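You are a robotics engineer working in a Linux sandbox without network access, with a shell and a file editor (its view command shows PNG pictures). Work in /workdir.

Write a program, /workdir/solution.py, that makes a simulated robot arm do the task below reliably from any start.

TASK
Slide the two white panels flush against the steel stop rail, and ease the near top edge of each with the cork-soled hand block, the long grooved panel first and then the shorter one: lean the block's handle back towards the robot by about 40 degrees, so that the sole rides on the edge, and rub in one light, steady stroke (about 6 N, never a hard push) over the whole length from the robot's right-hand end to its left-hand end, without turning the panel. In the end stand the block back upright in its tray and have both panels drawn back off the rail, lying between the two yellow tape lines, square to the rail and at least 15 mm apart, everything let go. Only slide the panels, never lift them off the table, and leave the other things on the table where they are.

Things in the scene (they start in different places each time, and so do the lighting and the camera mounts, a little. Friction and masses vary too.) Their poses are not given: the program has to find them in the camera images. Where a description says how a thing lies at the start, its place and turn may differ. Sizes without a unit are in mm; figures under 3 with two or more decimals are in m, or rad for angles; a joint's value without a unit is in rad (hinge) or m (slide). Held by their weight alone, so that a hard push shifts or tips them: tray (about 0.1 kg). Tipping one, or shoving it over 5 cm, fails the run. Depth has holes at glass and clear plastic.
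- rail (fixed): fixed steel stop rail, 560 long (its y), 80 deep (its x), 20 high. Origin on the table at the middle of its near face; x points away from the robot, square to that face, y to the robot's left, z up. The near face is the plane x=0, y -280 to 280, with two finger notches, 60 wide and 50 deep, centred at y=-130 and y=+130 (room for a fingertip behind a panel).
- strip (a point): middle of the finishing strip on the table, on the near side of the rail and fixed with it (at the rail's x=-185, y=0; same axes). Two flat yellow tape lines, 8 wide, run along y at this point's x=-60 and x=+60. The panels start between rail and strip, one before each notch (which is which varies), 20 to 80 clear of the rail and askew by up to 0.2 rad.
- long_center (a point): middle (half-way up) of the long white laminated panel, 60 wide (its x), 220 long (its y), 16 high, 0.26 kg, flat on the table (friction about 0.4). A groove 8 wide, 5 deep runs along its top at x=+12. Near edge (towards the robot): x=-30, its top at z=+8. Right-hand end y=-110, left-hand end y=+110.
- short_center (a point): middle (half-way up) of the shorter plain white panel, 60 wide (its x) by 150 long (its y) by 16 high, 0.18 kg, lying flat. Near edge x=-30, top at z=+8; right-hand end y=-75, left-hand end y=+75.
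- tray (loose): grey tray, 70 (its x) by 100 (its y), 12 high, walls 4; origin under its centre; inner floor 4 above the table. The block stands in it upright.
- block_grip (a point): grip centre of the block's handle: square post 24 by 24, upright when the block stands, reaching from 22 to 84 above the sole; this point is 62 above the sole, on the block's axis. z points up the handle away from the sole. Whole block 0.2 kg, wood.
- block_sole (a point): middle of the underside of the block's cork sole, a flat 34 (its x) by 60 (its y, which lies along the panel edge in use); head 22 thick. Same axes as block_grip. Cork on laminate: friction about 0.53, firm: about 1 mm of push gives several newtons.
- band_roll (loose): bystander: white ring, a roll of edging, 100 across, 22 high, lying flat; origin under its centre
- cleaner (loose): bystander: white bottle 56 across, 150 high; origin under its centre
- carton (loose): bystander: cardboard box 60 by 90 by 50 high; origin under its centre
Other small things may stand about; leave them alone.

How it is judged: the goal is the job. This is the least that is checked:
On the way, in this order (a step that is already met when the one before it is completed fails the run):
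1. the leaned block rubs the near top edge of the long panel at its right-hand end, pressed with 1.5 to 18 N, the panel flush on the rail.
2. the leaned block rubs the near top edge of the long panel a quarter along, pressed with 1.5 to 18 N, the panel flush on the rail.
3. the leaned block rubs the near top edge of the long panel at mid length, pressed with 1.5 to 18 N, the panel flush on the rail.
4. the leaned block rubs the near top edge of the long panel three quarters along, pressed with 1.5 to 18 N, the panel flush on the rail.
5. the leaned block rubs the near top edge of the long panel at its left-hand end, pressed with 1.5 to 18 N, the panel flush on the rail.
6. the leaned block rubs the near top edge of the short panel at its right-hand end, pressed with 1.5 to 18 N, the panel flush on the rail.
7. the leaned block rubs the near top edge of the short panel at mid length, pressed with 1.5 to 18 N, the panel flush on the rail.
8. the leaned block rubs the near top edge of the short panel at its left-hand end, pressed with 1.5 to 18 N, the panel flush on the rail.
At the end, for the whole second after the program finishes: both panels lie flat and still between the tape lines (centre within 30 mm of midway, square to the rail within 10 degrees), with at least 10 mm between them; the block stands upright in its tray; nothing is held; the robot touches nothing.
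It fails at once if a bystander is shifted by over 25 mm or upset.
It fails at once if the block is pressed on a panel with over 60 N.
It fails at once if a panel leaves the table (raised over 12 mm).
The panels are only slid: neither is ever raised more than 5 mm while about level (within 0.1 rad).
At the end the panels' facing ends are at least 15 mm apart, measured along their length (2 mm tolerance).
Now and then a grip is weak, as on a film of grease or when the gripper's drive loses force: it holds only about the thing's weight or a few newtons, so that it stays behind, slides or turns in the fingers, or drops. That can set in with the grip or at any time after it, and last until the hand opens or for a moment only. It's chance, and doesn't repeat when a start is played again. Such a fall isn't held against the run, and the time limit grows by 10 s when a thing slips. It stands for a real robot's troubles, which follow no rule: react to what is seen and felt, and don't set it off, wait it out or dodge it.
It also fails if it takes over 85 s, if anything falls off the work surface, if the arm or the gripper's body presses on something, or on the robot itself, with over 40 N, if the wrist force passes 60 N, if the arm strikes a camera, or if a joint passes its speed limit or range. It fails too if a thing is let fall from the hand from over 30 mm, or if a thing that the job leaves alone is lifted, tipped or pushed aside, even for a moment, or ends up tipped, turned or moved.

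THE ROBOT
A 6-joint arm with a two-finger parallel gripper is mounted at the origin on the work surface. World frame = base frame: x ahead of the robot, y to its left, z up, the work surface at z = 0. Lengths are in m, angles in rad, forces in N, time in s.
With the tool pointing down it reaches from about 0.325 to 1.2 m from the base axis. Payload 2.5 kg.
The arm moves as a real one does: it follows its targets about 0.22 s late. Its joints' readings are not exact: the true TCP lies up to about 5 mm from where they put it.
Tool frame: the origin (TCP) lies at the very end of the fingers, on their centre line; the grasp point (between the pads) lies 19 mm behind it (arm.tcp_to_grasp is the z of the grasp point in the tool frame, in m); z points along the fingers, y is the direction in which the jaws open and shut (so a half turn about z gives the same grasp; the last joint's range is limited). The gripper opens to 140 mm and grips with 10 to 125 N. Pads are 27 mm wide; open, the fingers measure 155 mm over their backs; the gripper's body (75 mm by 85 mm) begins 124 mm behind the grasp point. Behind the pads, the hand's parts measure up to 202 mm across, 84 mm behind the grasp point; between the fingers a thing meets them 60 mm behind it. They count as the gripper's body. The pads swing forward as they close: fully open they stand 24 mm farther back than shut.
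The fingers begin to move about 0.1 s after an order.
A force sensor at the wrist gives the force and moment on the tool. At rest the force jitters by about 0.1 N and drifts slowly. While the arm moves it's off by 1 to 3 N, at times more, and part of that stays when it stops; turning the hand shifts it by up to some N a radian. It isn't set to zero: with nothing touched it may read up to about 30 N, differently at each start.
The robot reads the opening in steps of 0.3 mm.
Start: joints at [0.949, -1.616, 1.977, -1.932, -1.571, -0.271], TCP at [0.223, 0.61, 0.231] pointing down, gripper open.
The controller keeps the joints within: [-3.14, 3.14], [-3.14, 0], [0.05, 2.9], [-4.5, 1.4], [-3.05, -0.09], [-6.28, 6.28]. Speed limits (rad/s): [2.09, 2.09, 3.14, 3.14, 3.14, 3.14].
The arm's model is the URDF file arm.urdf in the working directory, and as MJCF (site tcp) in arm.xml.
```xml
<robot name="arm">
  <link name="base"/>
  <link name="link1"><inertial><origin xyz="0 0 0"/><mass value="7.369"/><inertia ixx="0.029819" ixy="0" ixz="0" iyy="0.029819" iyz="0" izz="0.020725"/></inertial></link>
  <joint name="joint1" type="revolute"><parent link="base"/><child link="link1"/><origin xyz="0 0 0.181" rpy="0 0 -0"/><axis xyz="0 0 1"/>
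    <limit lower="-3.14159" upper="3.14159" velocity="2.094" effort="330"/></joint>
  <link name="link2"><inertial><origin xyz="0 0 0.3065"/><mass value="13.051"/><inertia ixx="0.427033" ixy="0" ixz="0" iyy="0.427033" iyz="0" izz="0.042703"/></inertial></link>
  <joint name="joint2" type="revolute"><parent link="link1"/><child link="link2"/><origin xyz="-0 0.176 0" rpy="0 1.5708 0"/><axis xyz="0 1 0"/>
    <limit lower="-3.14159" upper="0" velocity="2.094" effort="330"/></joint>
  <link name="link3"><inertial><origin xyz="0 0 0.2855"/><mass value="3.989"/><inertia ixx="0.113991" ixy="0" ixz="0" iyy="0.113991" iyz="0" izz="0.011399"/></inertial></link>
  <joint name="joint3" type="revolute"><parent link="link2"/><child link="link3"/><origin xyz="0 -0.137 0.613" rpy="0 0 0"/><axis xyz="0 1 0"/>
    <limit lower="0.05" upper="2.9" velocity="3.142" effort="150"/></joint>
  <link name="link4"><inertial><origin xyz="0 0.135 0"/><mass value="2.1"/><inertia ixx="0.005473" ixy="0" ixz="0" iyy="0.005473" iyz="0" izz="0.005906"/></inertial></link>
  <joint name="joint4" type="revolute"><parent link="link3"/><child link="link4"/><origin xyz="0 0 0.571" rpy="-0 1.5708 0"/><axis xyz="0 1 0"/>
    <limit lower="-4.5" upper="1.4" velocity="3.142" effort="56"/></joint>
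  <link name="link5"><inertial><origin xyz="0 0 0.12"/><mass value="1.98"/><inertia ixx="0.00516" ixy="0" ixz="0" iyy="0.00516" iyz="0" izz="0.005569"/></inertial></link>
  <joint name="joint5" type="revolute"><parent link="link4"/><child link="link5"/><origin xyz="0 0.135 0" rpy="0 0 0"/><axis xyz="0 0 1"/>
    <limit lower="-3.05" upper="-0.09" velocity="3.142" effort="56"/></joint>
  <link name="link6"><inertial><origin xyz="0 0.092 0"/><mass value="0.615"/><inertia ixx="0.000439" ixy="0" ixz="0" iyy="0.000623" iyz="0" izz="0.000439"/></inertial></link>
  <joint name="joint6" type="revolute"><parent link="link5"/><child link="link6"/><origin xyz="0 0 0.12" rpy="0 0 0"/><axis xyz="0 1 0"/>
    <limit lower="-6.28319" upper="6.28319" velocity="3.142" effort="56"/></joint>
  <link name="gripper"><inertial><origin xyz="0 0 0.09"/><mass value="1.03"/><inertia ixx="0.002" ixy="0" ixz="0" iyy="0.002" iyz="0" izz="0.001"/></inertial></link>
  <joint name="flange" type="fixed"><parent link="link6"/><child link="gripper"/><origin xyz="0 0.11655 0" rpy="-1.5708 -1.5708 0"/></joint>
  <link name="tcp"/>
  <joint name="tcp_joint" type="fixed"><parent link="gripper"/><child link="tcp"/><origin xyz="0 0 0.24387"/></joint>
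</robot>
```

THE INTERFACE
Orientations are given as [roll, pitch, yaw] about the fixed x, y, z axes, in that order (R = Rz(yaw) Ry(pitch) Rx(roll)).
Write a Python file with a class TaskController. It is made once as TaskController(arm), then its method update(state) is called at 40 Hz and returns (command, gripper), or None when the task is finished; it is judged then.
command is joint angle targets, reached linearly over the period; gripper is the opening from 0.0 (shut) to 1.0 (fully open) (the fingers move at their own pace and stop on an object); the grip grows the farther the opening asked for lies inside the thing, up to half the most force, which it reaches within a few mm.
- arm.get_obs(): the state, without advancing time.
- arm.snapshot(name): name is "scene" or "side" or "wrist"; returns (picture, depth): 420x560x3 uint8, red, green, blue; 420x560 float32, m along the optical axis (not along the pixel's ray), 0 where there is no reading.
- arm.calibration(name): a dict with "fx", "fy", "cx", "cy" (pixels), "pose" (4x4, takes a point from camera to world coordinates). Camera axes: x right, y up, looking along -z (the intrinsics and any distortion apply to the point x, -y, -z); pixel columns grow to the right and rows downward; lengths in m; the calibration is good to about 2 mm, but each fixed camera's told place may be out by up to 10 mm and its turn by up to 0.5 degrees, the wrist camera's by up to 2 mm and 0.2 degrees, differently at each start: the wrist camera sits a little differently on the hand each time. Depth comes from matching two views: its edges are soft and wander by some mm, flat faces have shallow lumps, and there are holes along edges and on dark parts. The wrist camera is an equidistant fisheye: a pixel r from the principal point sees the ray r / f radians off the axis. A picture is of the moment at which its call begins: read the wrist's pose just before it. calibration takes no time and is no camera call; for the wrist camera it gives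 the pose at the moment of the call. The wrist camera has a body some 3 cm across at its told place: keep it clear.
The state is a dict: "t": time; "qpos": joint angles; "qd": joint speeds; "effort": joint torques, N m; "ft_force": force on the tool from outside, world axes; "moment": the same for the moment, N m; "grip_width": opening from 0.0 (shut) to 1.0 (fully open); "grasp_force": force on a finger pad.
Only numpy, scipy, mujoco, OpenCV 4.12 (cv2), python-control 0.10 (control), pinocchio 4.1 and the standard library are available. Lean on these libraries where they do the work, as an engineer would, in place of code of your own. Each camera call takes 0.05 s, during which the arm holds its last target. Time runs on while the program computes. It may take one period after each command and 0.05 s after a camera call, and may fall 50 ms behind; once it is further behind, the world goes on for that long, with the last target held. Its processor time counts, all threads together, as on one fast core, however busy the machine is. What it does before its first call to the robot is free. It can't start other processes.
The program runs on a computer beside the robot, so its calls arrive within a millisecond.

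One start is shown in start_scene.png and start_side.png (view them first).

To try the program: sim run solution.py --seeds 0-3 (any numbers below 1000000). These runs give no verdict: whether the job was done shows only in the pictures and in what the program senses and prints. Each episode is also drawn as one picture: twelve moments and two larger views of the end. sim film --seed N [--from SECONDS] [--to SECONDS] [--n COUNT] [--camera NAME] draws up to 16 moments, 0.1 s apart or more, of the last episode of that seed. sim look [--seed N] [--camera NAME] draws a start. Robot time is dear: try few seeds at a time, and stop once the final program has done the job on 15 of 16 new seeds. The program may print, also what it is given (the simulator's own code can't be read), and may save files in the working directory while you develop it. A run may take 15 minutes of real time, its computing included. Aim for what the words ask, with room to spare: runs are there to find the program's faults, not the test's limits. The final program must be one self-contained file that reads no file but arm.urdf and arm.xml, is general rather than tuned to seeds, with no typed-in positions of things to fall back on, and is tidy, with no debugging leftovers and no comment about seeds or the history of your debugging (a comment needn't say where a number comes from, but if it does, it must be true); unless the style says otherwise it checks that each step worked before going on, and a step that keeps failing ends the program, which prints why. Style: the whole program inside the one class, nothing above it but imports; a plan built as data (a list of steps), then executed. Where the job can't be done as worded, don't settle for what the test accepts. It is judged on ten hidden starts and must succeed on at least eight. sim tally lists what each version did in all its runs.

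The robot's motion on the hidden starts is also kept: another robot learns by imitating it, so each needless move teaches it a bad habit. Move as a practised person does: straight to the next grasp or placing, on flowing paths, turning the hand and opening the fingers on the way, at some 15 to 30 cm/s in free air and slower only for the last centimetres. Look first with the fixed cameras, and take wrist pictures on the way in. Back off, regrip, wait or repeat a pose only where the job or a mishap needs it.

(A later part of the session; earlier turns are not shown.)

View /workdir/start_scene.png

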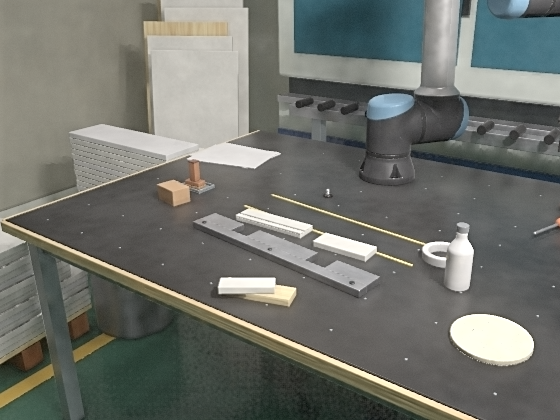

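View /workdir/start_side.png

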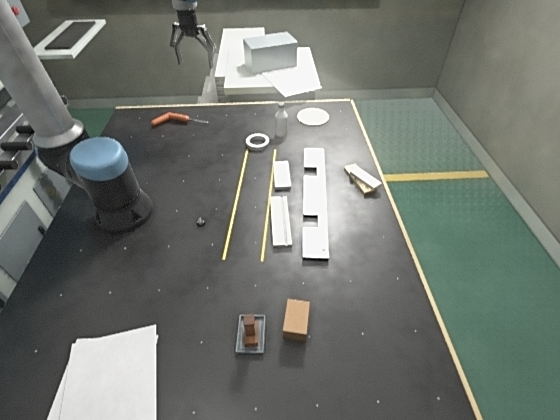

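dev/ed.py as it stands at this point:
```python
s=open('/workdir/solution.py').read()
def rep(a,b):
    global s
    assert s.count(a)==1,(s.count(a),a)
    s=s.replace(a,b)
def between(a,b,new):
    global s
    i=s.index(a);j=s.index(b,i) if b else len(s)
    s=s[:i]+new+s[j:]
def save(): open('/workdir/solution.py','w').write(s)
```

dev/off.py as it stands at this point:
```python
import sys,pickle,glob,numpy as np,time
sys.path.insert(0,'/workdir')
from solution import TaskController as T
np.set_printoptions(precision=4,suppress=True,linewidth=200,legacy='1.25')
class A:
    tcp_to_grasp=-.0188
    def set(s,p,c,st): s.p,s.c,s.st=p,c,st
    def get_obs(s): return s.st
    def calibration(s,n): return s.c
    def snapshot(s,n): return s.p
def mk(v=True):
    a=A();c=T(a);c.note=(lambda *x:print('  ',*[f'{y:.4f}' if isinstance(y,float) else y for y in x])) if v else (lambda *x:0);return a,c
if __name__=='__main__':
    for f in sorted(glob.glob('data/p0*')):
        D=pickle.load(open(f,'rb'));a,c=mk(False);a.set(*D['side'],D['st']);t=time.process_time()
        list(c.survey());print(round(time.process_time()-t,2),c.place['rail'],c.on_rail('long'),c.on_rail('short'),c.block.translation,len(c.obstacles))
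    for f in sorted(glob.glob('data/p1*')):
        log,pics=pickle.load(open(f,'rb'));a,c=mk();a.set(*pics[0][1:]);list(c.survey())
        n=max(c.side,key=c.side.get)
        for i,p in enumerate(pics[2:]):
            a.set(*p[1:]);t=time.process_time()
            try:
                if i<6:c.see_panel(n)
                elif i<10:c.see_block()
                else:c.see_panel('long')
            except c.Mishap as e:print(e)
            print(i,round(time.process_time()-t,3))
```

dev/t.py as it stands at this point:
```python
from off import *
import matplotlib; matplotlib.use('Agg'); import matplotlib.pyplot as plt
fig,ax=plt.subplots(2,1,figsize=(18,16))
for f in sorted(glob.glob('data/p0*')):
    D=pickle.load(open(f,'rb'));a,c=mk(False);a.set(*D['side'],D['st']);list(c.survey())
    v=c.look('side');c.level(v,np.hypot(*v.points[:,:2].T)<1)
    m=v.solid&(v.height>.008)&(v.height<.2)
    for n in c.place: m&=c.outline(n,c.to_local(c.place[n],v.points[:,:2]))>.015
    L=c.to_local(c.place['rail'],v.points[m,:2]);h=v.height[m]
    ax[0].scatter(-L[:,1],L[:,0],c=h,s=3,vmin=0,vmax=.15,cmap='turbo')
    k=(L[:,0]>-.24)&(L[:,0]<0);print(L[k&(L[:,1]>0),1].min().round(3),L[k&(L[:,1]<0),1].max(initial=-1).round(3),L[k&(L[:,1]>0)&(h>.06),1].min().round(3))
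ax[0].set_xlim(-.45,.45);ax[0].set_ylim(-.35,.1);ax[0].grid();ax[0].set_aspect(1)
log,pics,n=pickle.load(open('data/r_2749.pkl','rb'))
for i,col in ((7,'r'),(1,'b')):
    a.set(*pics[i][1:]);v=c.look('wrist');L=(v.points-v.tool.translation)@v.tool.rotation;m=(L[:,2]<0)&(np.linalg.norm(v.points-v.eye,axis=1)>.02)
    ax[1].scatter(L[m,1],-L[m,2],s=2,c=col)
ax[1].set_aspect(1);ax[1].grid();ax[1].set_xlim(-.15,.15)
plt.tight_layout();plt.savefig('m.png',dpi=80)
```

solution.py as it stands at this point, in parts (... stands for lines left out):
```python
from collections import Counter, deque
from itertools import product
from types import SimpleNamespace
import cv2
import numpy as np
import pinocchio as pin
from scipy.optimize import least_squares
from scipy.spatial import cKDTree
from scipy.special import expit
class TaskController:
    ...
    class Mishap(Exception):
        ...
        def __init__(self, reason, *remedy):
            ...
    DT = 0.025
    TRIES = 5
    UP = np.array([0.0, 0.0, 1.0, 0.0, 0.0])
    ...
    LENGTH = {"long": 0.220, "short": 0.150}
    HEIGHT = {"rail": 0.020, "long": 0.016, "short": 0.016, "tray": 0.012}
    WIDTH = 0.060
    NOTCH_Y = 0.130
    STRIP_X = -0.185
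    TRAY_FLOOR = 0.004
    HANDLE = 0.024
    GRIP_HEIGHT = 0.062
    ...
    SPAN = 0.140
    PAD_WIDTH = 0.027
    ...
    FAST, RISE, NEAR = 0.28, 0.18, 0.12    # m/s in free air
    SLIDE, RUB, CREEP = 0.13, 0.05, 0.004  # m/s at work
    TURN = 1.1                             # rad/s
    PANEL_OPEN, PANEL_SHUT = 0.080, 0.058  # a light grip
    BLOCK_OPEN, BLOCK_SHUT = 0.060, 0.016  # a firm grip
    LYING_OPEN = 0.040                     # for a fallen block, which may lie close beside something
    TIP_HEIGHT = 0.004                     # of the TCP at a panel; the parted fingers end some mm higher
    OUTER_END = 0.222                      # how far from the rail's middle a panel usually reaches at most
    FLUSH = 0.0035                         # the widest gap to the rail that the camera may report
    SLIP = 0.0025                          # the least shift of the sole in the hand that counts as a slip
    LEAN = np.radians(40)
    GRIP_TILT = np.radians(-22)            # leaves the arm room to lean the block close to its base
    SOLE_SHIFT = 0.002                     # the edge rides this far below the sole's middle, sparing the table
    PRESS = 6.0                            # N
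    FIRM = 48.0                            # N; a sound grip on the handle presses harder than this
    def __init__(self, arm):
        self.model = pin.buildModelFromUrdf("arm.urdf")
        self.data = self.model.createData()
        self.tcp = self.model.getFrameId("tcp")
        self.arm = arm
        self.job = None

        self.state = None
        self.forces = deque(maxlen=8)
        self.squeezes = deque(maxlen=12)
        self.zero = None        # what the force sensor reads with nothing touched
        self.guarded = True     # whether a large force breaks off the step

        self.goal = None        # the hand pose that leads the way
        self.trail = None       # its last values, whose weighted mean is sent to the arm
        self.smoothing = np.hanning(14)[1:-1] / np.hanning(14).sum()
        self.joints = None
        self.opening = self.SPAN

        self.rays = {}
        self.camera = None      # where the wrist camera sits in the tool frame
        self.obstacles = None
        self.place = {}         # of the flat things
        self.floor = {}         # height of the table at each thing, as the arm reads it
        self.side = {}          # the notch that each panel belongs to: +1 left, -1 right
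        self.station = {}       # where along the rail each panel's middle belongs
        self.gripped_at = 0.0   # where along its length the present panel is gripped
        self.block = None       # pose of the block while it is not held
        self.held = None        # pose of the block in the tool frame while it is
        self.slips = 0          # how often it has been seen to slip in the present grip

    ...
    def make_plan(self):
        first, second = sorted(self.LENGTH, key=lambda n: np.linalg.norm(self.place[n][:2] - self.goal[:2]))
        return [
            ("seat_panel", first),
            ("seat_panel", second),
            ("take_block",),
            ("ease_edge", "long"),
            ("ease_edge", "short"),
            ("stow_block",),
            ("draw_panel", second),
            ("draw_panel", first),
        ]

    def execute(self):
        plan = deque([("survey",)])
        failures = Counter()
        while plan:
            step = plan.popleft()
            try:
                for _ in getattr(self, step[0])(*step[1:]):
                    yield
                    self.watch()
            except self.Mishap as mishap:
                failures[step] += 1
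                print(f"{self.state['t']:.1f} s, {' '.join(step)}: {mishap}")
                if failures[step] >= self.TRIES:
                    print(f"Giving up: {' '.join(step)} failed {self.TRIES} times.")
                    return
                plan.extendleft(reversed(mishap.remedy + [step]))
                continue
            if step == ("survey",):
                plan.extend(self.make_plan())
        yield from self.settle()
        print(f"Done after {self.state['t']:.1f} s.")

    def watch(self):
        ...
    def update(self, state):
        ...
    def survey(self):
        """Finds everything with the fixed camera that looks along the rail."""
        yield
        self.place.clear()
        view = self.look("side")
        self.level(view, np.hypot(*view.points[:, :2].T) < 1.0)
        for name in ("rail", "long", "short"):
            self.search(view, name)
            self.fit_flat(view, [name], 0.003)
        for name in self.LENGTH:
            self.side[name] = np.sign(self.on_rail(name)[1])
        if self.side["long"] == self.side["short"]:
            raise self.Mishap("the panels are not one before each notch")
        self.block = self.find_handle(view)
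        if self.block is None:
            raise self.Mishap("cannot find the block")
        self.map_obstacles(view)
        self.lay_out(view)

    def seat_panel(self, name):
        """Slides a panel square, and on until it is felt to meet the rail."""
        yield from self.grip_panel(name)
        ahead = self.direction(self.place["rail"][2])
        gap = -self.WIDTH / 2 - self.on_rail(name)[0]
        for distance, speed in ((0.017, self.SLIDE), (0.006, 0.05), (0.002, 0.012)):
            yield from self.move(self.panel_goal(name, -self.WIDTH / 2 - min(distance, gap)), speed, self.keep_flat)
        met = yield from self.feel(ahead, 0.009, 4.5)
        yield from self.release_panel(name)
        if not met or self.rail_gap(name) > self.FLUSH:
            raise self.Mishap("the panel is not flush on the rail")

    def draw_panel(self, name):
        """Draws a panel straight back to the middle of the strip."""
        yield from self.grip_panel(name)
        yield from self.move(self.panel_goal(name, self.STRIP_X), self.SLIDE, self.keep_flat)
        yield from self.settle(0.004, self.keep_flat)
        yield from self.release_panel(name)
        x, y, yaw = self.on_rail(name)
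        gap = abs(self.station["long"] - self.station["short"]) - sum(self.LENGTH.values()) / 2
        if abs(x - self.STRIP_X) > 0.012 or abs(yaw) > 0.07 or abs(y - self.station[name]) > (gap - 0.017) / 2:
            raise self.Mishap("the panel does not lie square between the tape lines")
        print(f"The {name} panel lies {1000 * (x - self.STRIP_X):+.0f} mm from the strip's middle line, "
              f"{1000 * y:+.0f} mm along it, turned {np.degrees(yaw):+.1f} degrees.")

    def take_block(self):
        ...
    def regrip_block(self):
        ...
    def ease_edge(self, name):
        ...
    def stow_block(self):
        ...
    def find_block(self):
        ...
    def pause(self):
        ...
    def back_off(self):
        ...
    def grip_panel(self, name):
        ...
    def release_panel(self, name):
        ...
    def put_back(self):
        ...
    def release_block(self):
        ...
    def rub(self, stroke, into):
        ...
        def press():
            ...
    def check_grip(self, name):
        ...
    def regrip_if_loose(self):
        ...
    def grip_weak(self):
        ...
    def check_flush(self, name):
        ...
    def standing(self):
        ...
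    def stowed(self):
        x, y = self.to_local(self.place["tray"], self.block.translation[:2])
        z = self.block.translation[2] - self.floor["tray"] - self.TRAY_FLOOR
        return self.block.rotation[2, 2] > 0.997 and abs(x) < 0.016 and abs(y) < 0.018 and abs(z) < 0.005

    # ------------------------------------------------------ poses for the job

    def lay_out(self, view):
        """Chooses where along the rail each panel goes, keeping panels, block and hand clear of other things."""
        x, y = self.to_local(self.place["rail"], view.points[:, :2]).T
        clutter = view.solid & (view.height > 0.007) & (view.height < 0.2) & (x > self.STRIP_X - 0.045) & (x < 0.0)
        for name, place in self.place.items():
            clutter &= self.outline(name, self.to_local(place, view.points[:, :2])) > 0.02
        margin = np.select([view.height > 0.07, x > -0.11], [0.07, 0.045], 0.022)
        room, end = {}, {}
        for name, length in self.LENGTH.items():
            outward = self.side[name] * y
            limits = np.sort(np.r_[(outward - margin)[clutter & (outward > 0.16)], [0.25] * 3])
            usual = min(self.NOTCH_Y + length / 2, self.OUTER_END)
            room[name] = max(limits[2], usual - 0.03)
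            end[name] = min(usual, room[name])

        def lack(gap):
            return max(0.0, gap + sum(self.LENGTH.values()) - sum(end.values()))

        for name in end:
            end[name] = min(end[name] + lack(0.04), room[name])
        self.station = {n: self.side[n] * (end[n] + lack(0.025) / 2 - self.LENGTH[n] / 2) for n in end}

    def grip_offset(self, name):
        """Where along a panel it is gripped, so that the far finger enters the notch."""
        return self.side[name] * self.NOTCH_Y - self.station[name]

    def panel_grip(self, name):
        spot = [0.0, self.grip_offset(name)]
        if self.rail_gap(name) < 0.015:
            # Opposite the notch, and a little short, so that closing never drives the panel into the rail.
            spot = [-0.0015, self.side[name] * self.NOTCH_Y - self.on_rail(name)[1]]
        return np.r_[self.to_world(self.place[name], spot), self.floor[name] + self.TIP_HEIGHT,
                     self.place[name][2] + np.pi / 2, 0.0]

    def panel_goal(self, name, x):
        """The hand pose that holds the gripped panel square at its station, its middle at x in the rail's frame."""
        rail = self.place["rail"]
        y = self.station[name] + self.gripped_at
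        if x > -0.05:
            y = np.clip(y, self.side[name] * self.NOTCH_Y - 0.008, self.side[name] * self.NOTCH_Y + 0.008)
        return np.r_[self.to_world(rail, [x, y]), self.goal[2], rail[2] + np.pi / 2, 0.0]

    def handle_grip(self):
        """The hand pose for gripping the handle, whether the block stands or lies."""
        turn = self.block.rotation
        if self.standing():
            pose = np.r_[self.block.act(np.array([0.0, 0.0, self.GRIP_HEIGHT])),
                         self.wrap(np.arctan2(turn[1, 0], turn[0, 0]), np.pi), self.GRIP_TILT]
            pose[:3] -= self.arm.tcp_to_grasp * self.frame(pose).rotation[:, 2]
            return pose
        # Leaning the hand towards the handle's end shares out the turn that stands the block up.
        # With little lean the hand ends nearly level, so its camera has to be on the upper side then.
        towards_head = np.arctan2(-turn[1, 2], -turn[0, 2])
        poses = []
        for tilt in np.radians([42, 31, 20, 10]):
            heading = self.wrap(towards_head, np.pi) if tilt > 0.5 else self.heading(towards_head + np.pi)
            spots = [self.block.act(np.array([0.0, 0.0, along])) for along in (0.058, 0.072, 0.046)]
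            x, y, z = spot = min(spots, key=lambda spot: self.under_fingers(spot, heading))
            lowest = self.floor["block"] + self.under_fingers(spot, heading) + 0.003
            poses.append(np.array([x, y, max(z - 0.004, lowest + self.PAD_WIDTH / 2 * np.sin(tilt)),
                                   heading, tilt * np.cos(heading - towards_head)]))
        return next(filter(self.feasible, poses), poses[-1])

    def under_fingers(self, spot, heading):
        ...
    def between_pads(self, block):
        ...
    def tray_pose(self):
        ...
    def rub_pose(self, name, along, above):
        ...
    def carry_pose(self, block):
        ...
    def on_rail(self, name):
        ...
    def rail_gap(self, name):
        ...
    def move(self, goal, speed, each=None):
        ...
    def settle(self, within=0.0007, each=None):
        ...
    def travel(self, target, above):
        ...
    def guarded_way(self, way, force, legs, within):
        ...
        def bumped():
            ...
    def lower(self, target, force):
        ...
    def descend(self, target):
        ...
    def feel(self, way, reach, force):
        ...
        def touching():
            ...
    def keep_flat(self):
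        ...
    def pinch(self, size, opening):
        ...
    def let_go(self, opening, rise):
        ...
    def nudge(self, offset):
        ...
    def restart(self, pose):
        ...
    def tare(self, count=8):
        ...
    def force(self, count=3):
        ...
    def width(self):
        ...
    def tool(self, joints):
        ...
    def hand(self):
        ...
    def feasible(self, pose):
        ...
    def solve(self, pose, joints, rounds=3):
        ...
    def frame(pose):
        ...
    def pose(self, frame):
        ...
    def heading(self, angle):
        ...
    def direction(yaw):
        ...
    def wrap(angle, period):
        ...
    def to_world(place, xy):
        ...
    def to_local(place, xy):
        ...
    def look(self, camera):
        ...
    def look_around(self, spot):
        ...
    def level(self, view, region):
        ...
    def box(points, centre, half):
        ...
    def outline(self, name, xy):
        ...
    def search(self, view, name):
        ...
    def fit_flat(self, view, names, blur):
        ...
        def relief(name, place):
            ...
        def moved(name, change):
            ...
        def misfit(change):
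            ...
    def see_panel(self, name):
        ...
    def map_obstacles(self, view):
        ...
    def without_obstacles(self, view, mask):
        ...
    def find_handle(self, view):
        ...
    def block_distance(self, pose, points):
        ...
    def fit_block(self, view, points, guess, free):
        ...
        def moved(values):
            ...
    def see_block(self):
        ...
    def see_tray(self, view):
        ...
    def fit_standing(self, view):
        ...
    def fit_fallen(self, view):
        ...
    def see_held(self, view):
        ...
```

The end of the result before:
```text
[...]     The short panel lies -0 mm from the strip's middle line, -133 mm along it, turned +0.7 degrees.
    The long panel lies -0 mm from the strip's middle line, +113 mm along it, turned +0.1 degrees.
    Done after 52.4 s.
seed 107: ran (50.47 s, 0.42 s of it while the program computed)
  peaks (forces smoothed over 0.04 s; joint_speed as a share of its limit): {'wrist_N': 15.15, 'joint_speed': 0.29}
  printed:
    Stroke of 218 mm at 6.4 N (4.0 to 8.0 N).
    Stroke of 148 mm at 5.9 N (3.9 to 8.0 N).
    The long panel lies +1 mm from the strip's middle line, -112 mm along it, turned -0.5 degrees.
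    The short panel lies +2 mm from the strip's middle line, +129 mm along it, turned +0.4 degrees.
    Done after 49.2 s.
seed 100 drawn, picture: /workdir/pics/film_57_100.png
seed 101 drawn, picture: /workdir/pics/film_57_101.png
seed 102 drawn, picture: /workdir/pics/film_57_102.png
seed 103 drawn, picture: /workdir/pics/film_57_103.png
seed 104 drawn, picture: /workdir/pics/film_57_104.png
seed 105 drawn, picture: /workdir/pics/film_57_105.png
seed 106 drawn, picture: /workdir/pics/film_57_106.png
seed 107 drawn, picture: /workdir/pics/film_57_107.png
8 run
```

```bash
cd /workdir; cat > dev/ends.py <<'E'
import sys,cv2,numpy as np
o=[cv2.imread(f)[675:] for f in sys.argv[1:]]
o=[cv2.resize(x,None,fx=.85,fy=.85) for x in o]
cv2.imwrite('m.png',np.vstack([np.hstack(o[i:i+2]) for i in range(0,len(o),2)]))
E
python3 dev/ends.py pics/film_57_10?.png; sim film --seed 102 --from 14 --to 34 --n 16 --camera side
```

View /workdir/m.png

View /workdir/pics/part_4_102.png

```text
picture: /workdir/pics/part_4_102.png
```

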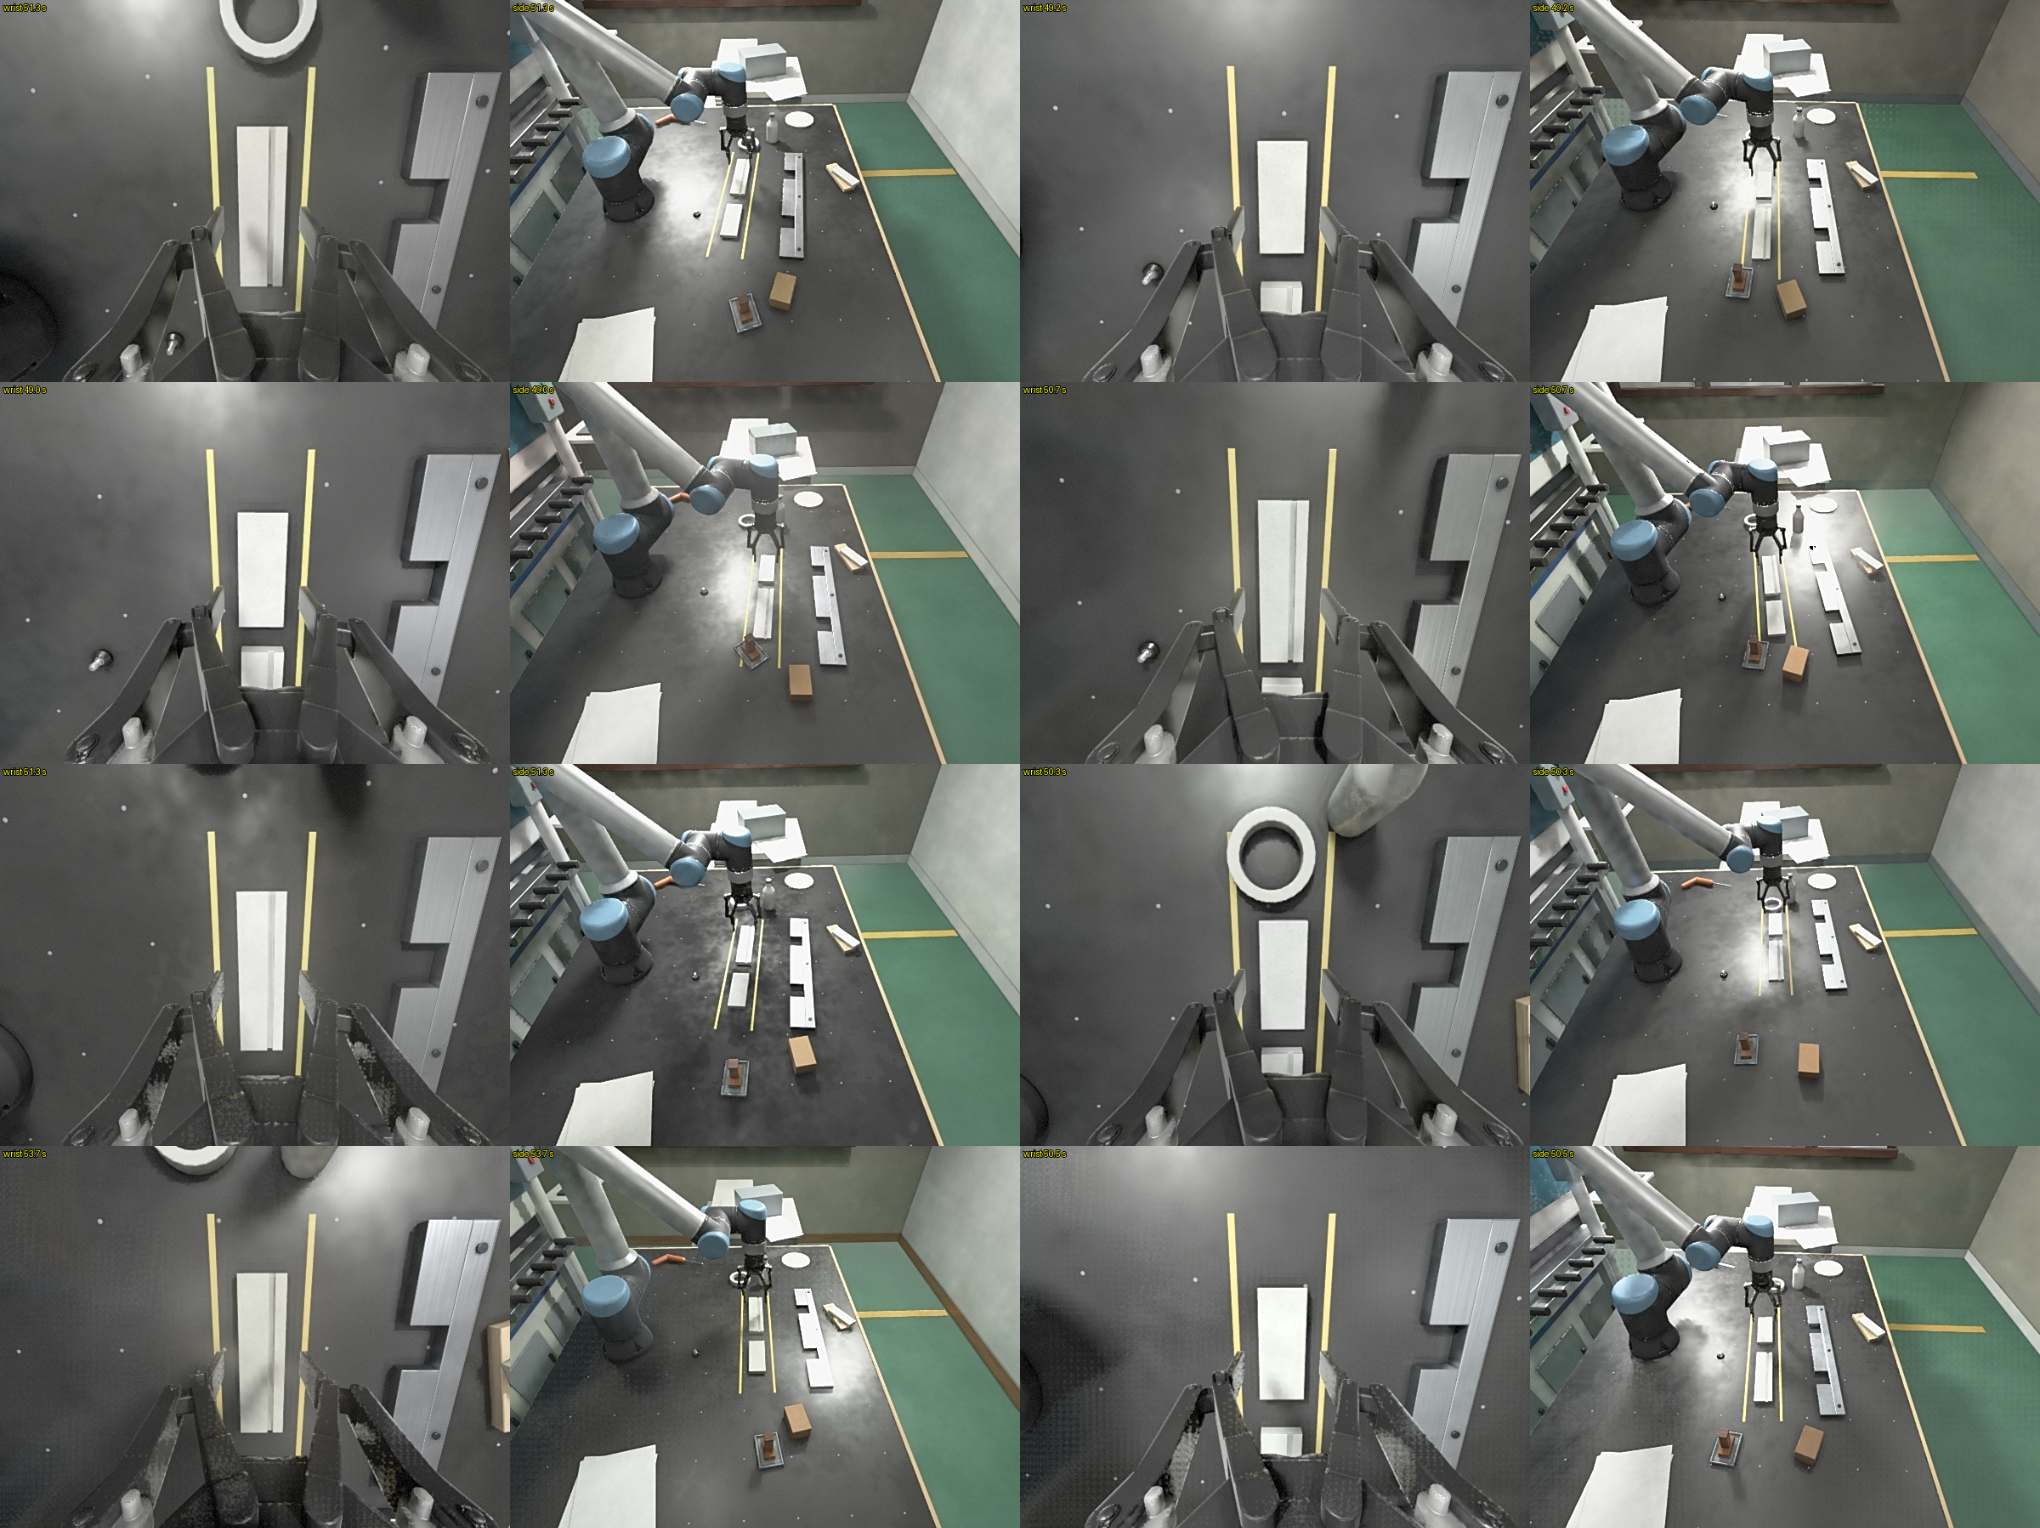

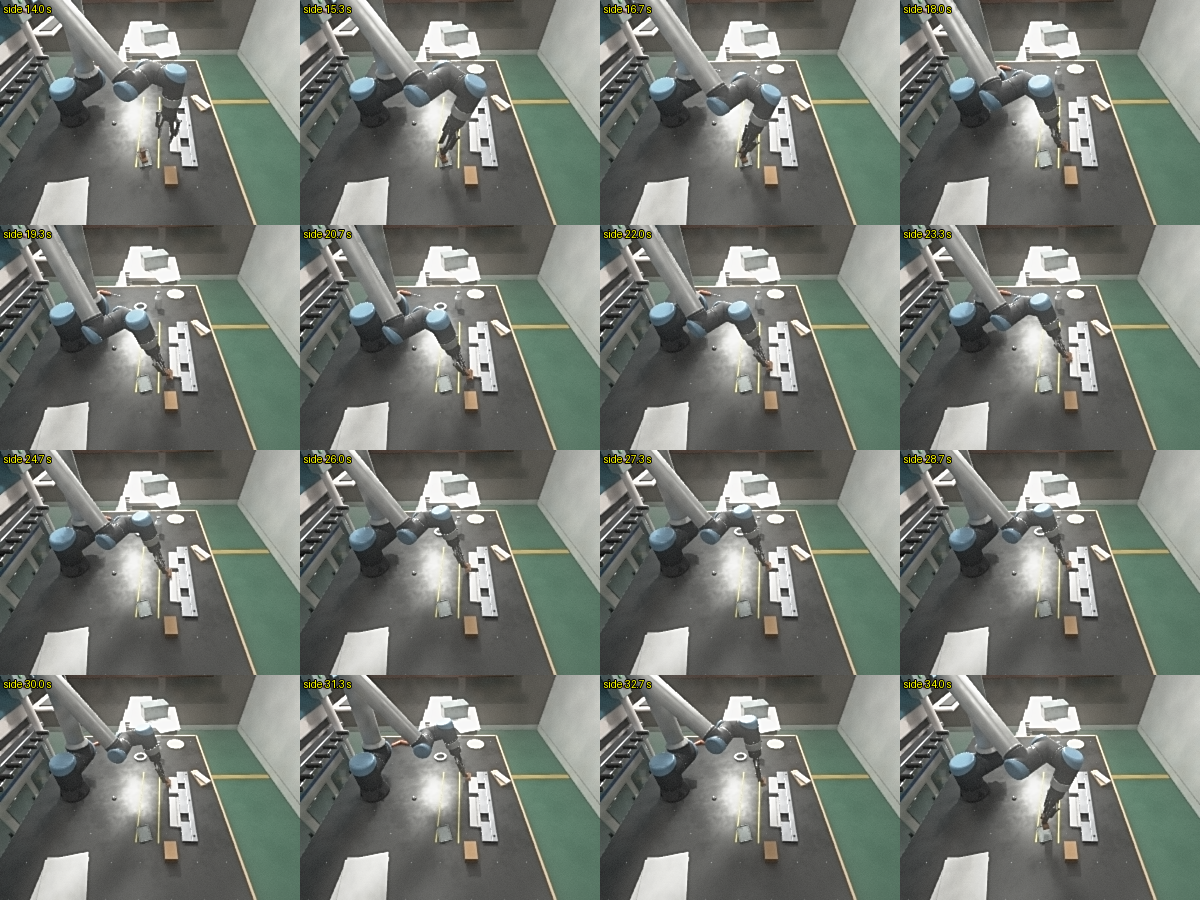

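```bash
cd /workdir; python3 -c "
import cv2
a=cv2.imread('pics/film_57_102.png')[675:,600:]
cv2.imwrite('m.png',cv2.resize(a[220:370,220:400],None,fx=5,fy=5,interpolation=cv2.INTER_CUBIC))"
```

View /workdir/m.png

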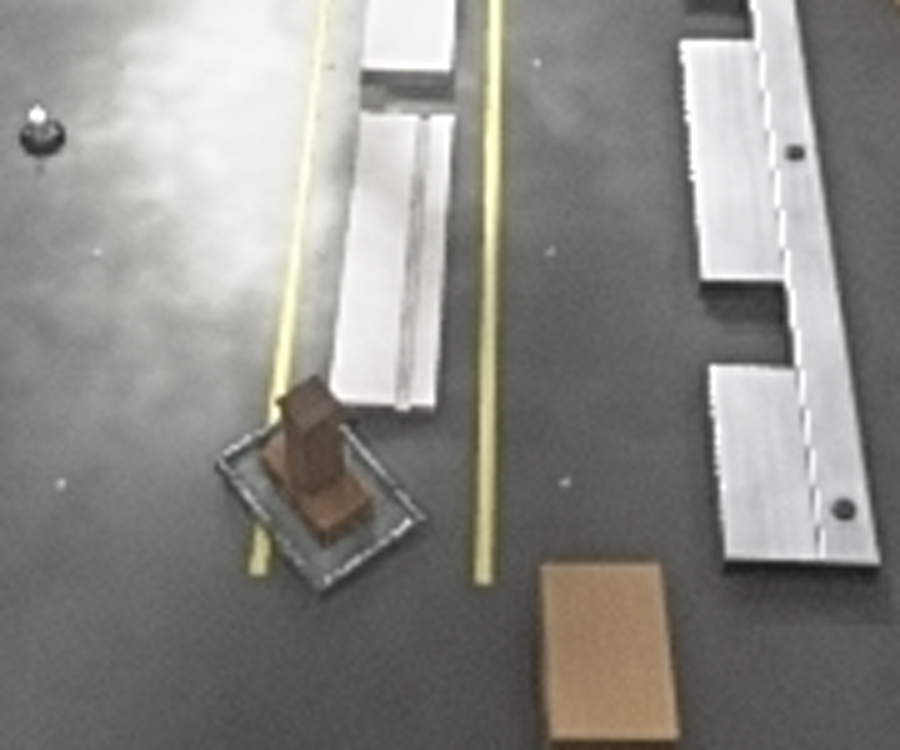

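```bash
cd /workdir; sim look --seed 102 --camera side; python3 -c "
import cv2,glob,os,numpy as np
f=max(glob.glob('pics/look_*'),key=os.path.getmtime)
a=cv2.imread('pics/film_57_102.png')[675:,600:];b=cv2.resize(cv2.imread(f),(600,450))
cv2.imwrite('m.png',cv2.resize(np.hstack([b[250:370,230:350],a[250:370,230:350]]),None,fx=5,fy=5,interpolation=cv2.INTER_CUBIC))"
```

View /workdir/m.png

```text
picture: /workdir/pics/look_8.png
```

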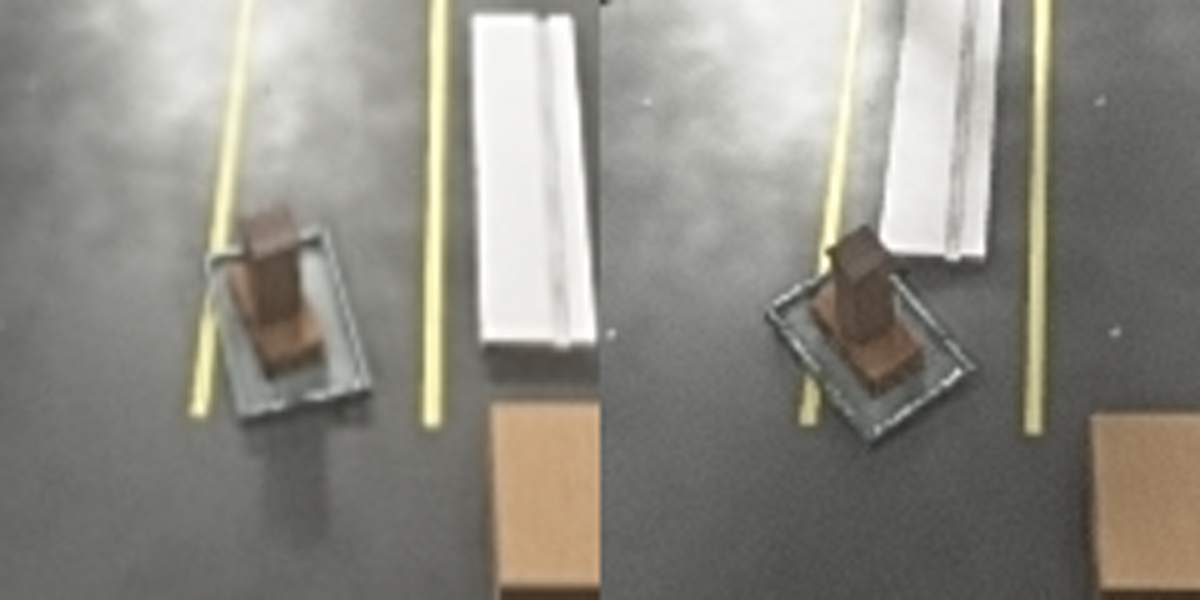

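```bash
cd /workdir/dev; python3 - <<'E'
from ed import *
import ed
between("    def lay_out","    def grip_offset",'''    def find_clutter(self, view):
        """How far along the rail, on each panel's side, that panel may reach without endangering other things."""
        seen = view.solid & (view.height > 0.007) & (view.height < 0.2)
        for name, place in self.place.items():
            seen &= self.outline(name, self.to_local(place, view.points[:, :2])) > 0.02
        # The block hides part of its tray, so a circle that holds the whole tray stands in for it.
        around = np.linspace(0.0, 2 * np.pi, 100)
        tray = self.block.translation[:2] + 0.066 * np.c_[np.cos(around), np.sin(around)]
        x, y = self.to_local(self.place["rail"], np.vstack([view.points[seen, :2], tray])).T
        height = np.r_[view.height[seen], np.full(len(tray), self.HEIGHT["tray"])]
        # Tall things must clear the hand, things near the rail the block's sole, the others only the panel.
        margin = np.select([height > 0.07, x > -0.11], [0.07, 0.045], 0.022)
        room = {}
        for name, side in self.side.items():
            inside = (x > self.STRIP_X - 0.055) & (x < 0.0) & (side * y > 0.1)
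            room[name] = np.sort(np.r_[(side * y - margin)[inside], [0.275] * 3])[2]
        return room

    def lay_out(self, room, give):
        """Places the panels along the rail within the room, each at most `give` inwards of its usual place."""
        usual = {n: min(self.NOTCH_Y + length / 2, self.OUTER_END) for n, length in self.LENGTH.items()}
        room = {n: max(room[n], usual[n] - give) for n in usual}
        end = {n: min(usual[n], room[n]) for n in usual}

        def lack(gap):
            return max(0.0, gap + sum(self.LENGTH.values()) - sum(end.values()))

        for name in end:
            end[name] = min(end[name] + lack(0.04), room[name])
        return {n: self.side[n] * (end[n] + lack(0.025) / 2 - self.LENGTH[n] / 2) for n in end}

''')
import ed
ed.s=ed.s.replace("def find_clutter","def free_room")
rep("        self.lay_out(view)\n",'''        room = self.free_room(view)
        self.station = self.lay_out(room, 0.03)
        self.berth = self.lay_out(room, 0.13)
''')
rep("        self.station = {}       # where along the rail each panel's middle belongs\n","        self.station = {}       # where along the rail each panel's middle lies while it is worked\n        self.berth = {}         # and where it lies in the end\n")
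between("        return [\n            (\"seat_panel\"","    def execute",'''        # The panel nearer the tray is drawn back first, unless it needs room that the other has to give up.
        crowded = abs(self.station[second]) - self.side[second] * self.berth[second] > 0.015
        return [
            ("seat_panel", first),
            ("seat_panel", second),
            ("take_block",),
            ("ease_edge", "long"),
            ("ease_edge", "short"),
            ("stow_block",),
            ("draw_panel", first if crowded else second),
            ("draw_panel", second if crowded else first),
        ]

''')
rep('''            yield from self.move(self.panel_goal(name, -self.WIDTH / 2 - min(distance, gap)), speed, self.keep_flat)
''','''            yield from self.move(self.panel_goal(-self.WIDTH / 2 - min(distance, gap), y), speed, self.keep_flat)
''')
rep('''        gap = -self.WIDTH / 2 - self.on_rail(name)[0]
''','''        gap = -self.WIDTH / 2 - self.on_rail(name)[0]
        notch = self.side[name] * self.NOTCH_Y
        y = np.clip(self.station[name] + self.gripped_at, notch - 0.008, notch + 0.008)
''')
between('        """Draws a panel straight back','        yield from self.settle(0.004, self.keep_flat)','''        """Draws a panel back to the middle of the strip; any sideways shift is over half-way there."""
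        yield from self.grip_panel(name)
        for x in (min(self.on_rail(name)[0], self.STRIP_X + 0.075), self.STRIP_X):
            yield from self.move(self.panel_goal(x, self.berth[name] + self.gripped_at), self.SLIDE, self.keep_flat)
''')
rep('abs(self.station["long"] - self.station["short"])','abs(self.berth["long"] - self.berth["short"])')
rep("abs(y - self.station[name]) > (gap","abs(y - self.berth[name]) > (gap")
between("    def panel_goal","    def handle_grip",'''    def panel_goal(self, x, y):
        """The hand pose at a point in the rail's frame that holds the gripped panel square."""
        rail = self.place["rail"]
        return np.r_[self.to_world(rail, [x, y]), self.goal[2], rail[2] + np.pi / 2, 0.0]

''')
ed.save()
E
cd ..; cat > dev/t.py <<'E'
from off import *
for f in sorted(glob.glob('data/p0*')):
    D=pickle.load(open(f,'rb'));a,c=mk(False);a.set(*D['side'],D['st']);list(c.survey());c.goal=np.array([.22,.61,.23,1.2,0])
    print({k:round(v,3) for k,v in c.station.items()},{k:round(v,3) for k,v in c.berth.items()},[s[1] for s in c.make_plan()[-2:]])
E
python3 dev/t.py; sim run solution.py --seeds 102; sim run solution.py --seeds 105
```

```text
{'long': -0.112, 'short': 0.13} {'long': -0.112, 'short': 0.13} ['long', 'short']
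{'long': -0.112, 'short': 0.13} {'long': -0.112, 'short': 0.13} ['long', 'short']
{'long': -0.112, 'short': 0.13} {'long': -0.112, 'short': 0.13} ['long', 'short']
{'long': -0.112, 'short': 0.13} {'long': -0.112, 'short': 0.13} ['long', 'short']
{'long': -0.112, 'short': 0.13} {'long': -0.112, 'short': 0.13} ['long', 'short']
{'long': 0.112, 'short': -0.13} {'long': 0.112, 'short': -0.13} ['short', 'long']
{'long': 0.112, 'short': -0.13} {'long': 0.112, 'short': -0.13} ['short', 'long']
{'long': -0.113, 'short': 0.112} {'long': -0.113, 'short': 0.112} ['long', 'short']
{'long': 0.112, 'short': -0.13} {'long': 0.112, 'short': -0.13} ['short', 'long']
{'long': 0.112, 'short': -0.13} {'long': 0.112, 'short': -0.13} ['short', 'long']
{'long': 0.1, 'short': -0.13} {'long': 0.1, 'short': -0.13} ['short', 'long']
{'long': -0.112, 'short': 0.121} {'long': -0.112, 'short': 0.121} ['long', 'short']
{'long': -0.112, 'short': 0.13} {'long': -0.112, 'short': 0.13} ['long', 'short']
{'long': -0.112, 'short': 0.13} {'long': -0.112, 'short': 0.13} ['long', 'short']
{'long': 0.112, 'short': -0.13} {'long': 0.112, 'short': -0.13} ['short', 'long']
{'long': -0.112, 'short': 0.121} {'long': -0.112, 'short': 0.121} ['long', 'short']
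{'long': -0.112, 'short': 0.13} {'long': -0.112, 'short': 0.13} ['long', 'short']
{'long': 0.112, 'short': -0.13} {'long': 0.112, 'short': -0.13} ['short', 'long']
{'long': 0.112, 'short': -0.13} {'long': 0.112, 'short': -0.13} ['short', 'long']
{'long': 0.112, 'short': -0.13} {'long': 0.112, 'short': -0.13} ['short', 'long']
seed 102: ran (49.5 s, 0.4 s of it while the program computed)
  peaks (forces smoothed over 0.04 s; joint_speed as a share of its limit): {'wrist_N': 11.93, 'joint_speed': 0.32}
  printed:
    Stroke of 218 mm at 6.3 N (4.2 to 7.7 N).
    Stroke of 148 mm at 5.8 N (4.2 to 8.1 N).
    The short panel lies +1 mm from the strip's middle line, +178 mm along it, turned -0.3 degrees.
    The long panel lies +2 mm from the strip's middle line, -47 mm along it, turned -1.0 degrees.
    Done after 48.2 s.
seed 102 drawn, picture: /workdir/pics/film_58_102.png
1 run
seed 105: ran (50.53 s, 0.62 s of it while the program computed)
  peaks (forces smoothed over 0.04 s; joint_speed as a share of its limit): {'wrist_N': 15.0, 'joint_speed': 0.28}
  printed:
    Stroke of 218 mm at 6.2 N (4.1 to 7.5 N).
    Stroke of 148 mm at 5.6 N (4.0 to 7.7 N).
    The long panel lies +3 mm from the strip's middle line, -116 mm along it, turned +0.2 degrees.
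    The short panel lies +3 mm from the strip's middle line, +112 mm along it, turned -0.2 degrees.
    Done after 49.2 s.
seed 105 drawn, picture: /workdir/pics/film_59_105.png
1 run
```

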